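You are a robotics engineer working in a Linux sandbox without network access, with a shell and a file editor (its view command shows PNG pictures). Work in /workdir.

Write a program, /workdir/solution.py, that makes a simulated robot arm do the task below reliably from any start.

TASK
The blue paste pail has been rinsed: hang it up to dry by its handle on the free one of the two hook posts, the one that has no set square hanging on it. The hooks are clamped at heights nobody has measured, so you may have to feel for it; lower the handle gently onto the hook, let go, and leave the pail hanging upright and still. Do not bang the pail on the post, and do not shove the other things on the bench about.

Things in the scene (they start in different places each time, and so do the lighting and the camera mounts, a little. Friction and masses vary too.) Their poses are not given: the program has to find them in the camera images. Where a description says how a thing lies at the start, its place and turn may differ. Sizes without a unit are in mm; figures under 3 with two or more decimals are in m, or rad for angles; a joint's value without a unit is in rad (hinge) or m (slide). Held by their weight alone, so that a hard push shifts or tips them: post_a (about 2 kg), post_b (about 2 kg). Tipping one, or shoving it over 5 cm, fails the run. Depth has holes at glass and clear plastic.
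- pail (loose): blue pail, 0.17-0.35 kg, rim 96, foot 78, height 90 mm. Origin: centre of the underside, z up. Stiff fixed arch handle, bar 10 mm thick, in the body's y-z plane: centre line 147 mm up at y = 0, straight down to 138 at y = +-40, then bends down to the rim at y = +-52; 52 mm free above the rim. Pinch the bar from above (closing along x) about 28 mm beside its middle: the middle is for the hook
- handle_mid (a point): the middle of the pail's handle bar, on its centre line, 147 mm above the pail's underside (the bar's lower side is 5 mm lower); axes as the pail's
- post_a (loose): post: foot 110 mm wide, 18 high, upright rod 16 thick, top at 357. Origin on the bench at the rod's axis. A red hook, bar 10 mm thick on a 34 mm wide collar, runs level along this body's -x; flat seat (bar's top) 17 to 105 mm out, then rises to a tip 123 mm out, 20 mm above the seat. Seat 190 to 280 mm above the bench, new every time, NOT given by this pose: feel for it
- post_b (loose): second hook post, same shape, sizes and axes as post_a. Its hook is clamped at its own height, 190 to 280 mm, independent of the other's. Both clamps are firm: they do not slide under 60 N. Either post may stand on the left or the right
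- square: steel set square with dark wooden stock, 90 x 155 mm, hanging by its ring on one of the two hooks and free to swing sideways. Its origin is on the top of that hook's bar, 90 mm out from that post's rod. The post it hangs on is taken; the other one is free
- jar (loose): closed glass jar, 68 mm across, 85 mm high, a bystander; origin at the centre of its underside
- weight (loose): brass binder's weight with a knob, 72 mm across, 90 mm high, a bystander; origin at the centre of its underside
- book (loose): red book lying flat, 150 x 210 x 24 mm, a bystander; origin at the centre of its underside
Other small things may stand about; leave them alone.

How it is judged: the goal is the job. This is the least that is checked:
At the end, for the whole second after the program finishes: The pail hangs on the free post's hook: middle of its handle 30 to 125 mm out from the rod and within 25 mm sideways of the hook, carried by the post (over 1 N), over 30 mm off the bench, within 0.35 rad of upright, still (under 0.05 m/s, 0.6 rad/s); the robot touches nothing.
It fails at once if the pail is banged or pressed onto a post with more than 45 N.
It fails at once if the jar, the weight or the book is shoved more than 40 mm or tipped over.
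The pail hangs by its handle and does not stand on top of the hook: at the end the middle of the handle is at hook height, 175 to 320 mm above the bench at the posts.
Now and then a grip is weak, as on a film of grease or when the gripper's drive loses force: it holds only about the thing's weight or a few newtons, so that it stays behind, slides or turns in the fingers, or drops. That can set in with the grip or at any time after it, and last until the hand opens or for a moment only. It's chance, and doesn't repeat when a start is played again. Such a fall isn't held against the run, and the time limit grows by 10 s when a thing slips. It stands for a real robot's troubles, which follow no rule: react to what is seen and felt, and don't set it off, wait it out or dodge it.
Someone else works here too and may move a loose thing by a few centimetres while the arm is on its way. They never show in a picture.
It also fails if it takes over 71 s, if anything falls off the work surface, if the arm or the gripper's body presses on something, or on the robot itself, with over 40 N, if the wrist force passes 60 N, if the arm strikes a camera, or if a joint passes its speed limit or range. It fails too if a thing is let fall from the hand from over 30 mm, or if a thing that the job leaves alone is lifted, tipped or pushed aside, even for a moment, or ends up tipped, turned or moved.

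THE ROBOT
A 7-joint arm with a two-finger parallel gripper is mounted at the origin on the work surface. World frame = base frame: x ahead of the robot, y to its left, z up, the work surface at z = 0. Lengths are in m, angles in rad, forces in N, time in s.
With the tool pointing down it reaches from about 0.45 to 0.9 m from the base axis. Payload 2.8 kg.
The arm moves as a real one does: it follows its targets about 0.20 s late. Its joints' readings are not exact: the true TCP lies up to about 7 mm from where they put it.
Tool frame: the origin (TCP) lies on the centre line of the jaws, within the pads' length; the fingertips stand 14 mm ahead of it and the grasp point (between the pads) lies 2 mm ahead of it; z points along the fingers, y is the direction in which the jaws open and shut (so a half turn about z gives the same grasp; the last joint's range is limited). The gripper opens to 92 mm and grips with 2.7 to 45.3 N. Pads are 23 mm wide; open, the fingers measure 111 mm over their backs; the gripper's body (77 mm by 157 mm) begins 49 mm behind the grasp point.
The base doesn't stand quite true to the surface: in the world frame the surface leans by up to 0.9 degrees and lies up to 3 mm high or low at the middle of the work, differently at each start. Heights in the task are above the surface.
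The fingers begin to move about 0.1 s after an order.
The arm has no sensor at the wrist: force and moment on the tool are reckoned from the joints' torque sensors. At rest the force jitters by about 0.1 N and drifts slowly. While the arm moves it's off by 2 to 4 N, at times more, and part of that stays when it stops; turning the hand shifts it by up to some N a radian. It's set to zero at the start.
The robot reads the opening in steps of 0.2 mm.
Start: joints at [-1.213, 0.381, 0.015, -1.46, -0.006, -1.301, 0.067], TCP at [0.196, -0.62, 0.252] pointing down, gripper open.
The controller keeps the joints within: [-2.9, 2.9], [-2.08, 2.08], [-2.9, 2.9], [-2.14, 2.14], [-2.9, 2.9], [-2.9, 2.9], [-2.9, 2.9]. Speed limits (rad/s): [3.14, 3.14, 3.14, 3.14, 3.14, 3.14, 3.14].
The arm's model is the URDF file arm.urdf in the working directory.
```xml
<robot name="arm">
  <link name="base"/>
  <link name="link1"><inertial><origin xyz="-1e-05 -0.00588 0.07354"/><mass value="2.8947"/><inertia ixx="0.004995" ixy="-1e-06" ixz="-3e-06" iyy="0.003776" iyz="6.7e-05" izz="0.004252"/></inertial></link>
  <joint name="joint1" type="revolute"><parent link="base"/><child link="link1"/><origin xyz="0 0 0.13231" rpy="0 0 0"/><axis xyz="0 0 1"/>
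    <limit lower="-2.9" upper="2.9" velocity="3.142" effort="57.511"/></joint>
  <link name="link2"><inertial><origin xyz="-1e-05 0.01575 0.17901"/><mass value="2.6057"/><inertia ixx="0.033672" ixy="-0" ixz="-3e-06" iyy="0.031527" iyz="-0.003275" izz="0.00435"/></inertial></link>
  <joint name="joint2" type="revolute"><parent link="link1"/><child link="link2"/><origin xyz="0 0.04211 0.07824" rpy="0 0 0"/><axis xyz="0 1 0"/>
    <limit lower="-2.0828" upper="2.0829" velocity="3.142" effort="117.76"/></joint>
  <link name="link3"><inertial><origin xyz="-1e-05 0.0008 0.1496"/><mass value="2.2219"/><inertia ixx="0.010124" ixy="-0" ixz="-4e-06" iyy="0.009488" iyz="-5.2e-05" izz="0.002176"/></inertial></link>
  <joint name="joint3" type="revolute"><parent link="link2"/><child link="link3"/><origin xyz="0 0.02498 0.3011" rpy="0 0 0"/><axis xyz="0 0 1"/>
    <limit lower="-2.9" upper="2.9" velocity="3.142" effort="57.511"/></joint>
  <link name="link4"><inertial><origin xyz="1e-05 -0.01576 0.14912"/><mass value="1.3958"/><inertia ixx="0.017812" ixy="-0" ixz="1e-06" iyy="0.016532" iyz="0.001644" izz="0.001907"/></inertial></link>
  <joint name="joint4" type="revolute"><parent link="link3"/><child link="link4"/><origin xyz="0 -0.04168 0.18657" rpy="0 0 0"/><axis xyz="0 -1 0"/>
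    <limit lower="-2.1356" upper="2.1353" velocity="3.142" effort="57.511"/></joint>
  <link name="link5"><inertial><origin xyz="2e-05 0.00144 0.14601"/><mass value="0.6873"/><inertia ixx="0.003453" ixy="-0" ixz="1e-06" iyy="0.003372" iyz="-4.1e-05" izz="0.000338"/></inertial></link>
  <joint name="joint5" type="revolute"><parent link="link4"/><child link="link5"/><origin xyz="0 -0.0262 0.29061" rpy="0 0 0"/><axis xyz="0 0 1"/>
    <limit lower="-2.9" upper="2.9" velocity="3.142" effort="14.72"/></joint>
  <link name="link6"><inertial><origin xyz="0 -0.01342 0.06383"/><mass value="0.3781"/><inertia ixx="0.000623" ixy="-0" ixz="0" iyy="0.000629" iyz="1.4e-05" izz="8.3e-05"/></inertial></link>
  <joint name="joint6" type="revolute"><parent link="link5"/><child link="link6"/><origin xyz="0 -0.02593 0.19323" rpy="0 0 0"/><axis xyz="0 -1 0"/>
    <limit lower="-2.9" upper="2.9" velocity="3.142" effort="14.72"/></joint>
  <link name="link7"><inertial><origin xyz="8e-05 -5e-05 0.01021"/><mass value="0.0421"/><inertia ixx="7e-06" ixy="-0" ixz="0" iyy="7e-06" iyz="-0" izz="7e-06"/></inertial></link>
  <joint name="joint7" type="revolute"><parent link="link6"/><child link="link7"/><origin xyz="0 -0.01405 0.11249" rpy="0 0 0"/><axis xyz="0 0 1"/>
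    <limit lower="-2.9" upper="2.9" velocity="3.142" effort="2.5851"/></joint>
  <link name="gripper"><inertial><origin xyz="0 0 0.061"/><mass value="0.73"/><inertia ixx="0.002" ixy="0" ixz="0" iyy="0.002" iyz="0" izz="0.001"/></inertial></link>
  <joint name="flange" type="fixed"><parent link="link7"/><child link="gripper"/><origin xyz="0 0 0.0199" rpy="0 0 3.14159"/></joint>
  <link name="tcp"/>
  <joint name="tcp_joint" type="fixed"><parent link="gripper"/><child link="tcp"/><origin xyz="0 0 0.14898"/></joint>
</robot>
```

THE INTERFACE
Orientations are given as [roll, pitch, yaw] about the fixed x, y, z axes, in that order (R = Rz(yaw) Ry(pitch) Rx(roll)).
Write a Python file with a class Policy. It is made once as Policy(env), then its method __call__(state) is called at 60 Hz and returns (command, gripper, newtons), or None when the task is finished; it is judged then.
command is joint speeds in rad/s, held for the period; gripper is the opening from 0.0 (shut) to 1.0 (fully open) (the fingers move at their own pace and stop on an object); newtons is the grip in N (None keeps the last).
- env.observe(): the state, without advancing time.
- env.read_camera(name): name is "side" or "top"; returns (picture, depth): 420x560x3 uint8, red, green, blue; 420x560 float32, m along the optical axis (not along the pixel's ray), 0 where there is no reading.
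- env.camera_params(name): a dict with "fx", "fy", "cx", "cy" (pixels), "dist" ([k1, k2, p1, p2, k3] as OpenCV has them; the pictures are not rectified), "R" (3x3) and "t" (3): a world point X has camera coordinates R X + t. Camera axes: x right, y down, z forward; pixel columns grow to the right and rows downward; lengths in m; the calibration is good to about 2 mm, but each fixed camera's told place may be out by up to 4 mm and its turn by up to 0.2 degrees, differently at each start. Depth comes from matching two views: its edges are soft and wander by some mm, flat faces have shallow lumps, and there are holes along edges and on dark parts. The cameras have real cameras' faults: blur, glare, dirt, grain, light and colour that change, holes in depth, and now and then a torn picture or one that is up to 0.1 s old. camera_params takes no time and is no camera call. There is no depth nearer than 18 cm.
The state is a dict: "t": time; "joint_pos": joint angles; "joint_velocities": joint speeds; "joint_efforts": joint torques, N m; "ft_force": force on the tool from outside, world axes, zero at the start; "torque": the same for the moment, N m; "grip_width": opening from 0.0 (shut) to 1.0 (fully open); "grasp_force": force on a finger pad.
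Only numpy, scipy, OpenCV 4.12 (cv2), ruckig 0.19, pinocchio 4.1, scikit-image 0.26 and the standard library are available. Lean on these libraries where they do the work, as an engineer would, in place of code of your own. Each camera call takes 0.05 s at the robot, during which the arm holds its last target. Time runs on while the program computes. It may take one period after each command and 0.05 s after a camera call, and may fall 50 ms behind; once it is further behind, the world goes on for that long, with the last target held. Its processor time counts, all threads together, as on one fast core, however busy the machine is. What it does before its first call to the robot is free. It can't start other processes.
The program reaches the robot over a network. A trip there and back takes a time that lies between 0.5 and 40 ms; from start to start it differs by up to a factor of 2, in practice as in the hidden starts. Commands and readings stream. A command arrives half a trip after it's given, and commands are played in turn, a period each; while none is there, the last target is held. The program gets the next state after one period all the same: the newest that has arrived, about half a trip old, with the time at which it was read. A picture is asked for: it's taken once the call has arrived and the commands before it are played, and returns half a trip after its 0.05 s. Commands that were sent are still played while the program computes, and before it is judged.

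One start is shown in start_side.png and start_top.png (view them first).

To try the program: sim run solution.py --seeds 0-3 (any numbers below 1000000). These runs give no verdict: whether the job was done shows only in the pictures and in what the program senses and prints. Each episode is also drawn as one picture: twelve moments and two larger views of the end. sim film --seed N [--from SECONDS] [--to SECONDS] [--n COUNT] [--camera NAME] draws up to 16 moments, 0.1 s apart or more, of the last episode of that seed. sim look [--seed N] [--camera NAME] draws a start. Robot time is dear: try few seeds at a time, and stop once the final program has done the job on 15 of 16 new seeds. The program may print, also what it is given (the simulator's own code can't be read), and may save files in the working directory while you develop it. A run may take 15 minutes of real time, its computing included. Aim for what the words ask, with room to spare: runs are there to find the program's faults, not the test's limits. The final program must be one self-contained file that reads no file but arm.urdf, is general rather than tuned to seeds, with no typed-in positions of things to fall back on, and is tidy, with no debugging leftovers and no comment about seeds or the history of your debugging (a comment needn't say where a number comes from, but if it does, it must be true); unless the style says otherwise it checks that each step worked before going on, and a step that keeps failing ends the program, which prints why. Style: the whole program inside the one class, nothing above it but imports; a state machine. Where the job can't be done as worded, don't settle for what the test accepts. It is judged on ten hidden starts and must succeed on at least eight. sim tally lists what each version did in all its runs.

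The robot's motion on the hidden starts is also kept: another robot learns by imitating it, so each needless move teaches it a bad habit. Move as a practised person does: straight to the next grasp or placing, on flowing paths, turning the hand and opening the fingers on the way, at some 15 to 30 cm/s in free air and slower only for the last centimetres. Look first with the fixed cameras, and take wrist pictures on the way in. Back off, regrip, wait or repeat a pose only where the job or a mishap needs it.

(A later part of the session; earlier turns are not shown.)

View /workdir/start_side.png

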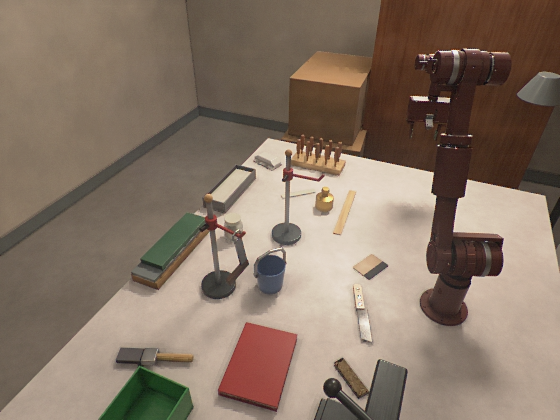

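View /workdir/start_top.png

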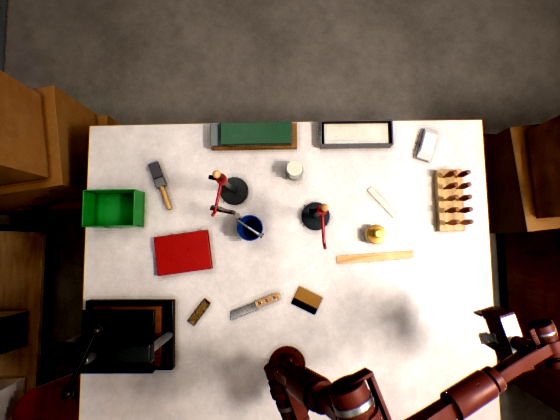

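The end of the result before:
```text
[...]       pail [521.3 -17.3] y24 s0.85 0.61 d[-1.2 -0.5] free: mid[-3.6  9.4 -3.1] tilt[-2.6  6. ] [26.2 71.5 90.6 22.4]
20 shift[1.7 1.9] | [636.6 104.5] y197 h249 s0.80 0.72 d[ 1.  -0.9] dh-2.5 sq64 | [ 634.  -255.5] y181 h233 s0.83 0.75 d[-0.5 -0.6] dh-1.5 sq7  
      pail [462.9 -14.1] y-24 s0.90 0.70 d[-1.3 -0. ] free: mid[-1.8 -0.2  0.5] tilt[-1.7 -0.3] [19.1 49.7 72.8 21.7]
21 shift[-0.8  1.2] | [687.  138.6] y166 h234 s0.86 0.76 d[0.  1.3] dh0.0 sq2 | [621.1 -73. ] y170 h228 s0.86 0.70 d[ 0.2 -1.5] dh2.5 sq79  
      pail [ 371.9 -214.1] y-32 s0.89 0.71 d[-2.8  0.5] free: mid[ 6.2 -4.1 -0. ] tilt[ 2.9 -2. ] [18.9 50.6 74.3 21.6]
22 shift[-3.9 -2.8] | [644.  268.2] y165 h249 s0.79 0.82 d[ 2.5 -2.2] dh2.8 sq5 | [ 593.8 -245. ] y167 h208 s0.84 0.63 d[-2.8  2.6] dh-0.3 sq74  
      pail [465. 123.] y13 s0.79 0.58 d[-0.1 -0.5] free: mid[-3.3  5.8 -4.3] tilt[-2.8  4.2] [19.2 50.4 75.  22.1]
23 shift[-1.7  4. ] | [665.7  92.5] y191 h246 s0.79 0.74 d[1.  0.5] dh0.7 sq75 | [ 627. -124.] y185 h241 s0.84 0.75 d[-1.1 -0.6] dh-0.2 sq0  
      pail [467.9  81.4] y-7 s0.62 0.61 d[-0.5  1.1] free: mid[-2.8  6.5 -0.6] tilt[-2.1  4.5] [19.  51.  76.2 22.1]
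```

View /workdir/v_side.png

View /workdir/v_top.png

View /workdir/v.png

View /workdir/v_sq.png

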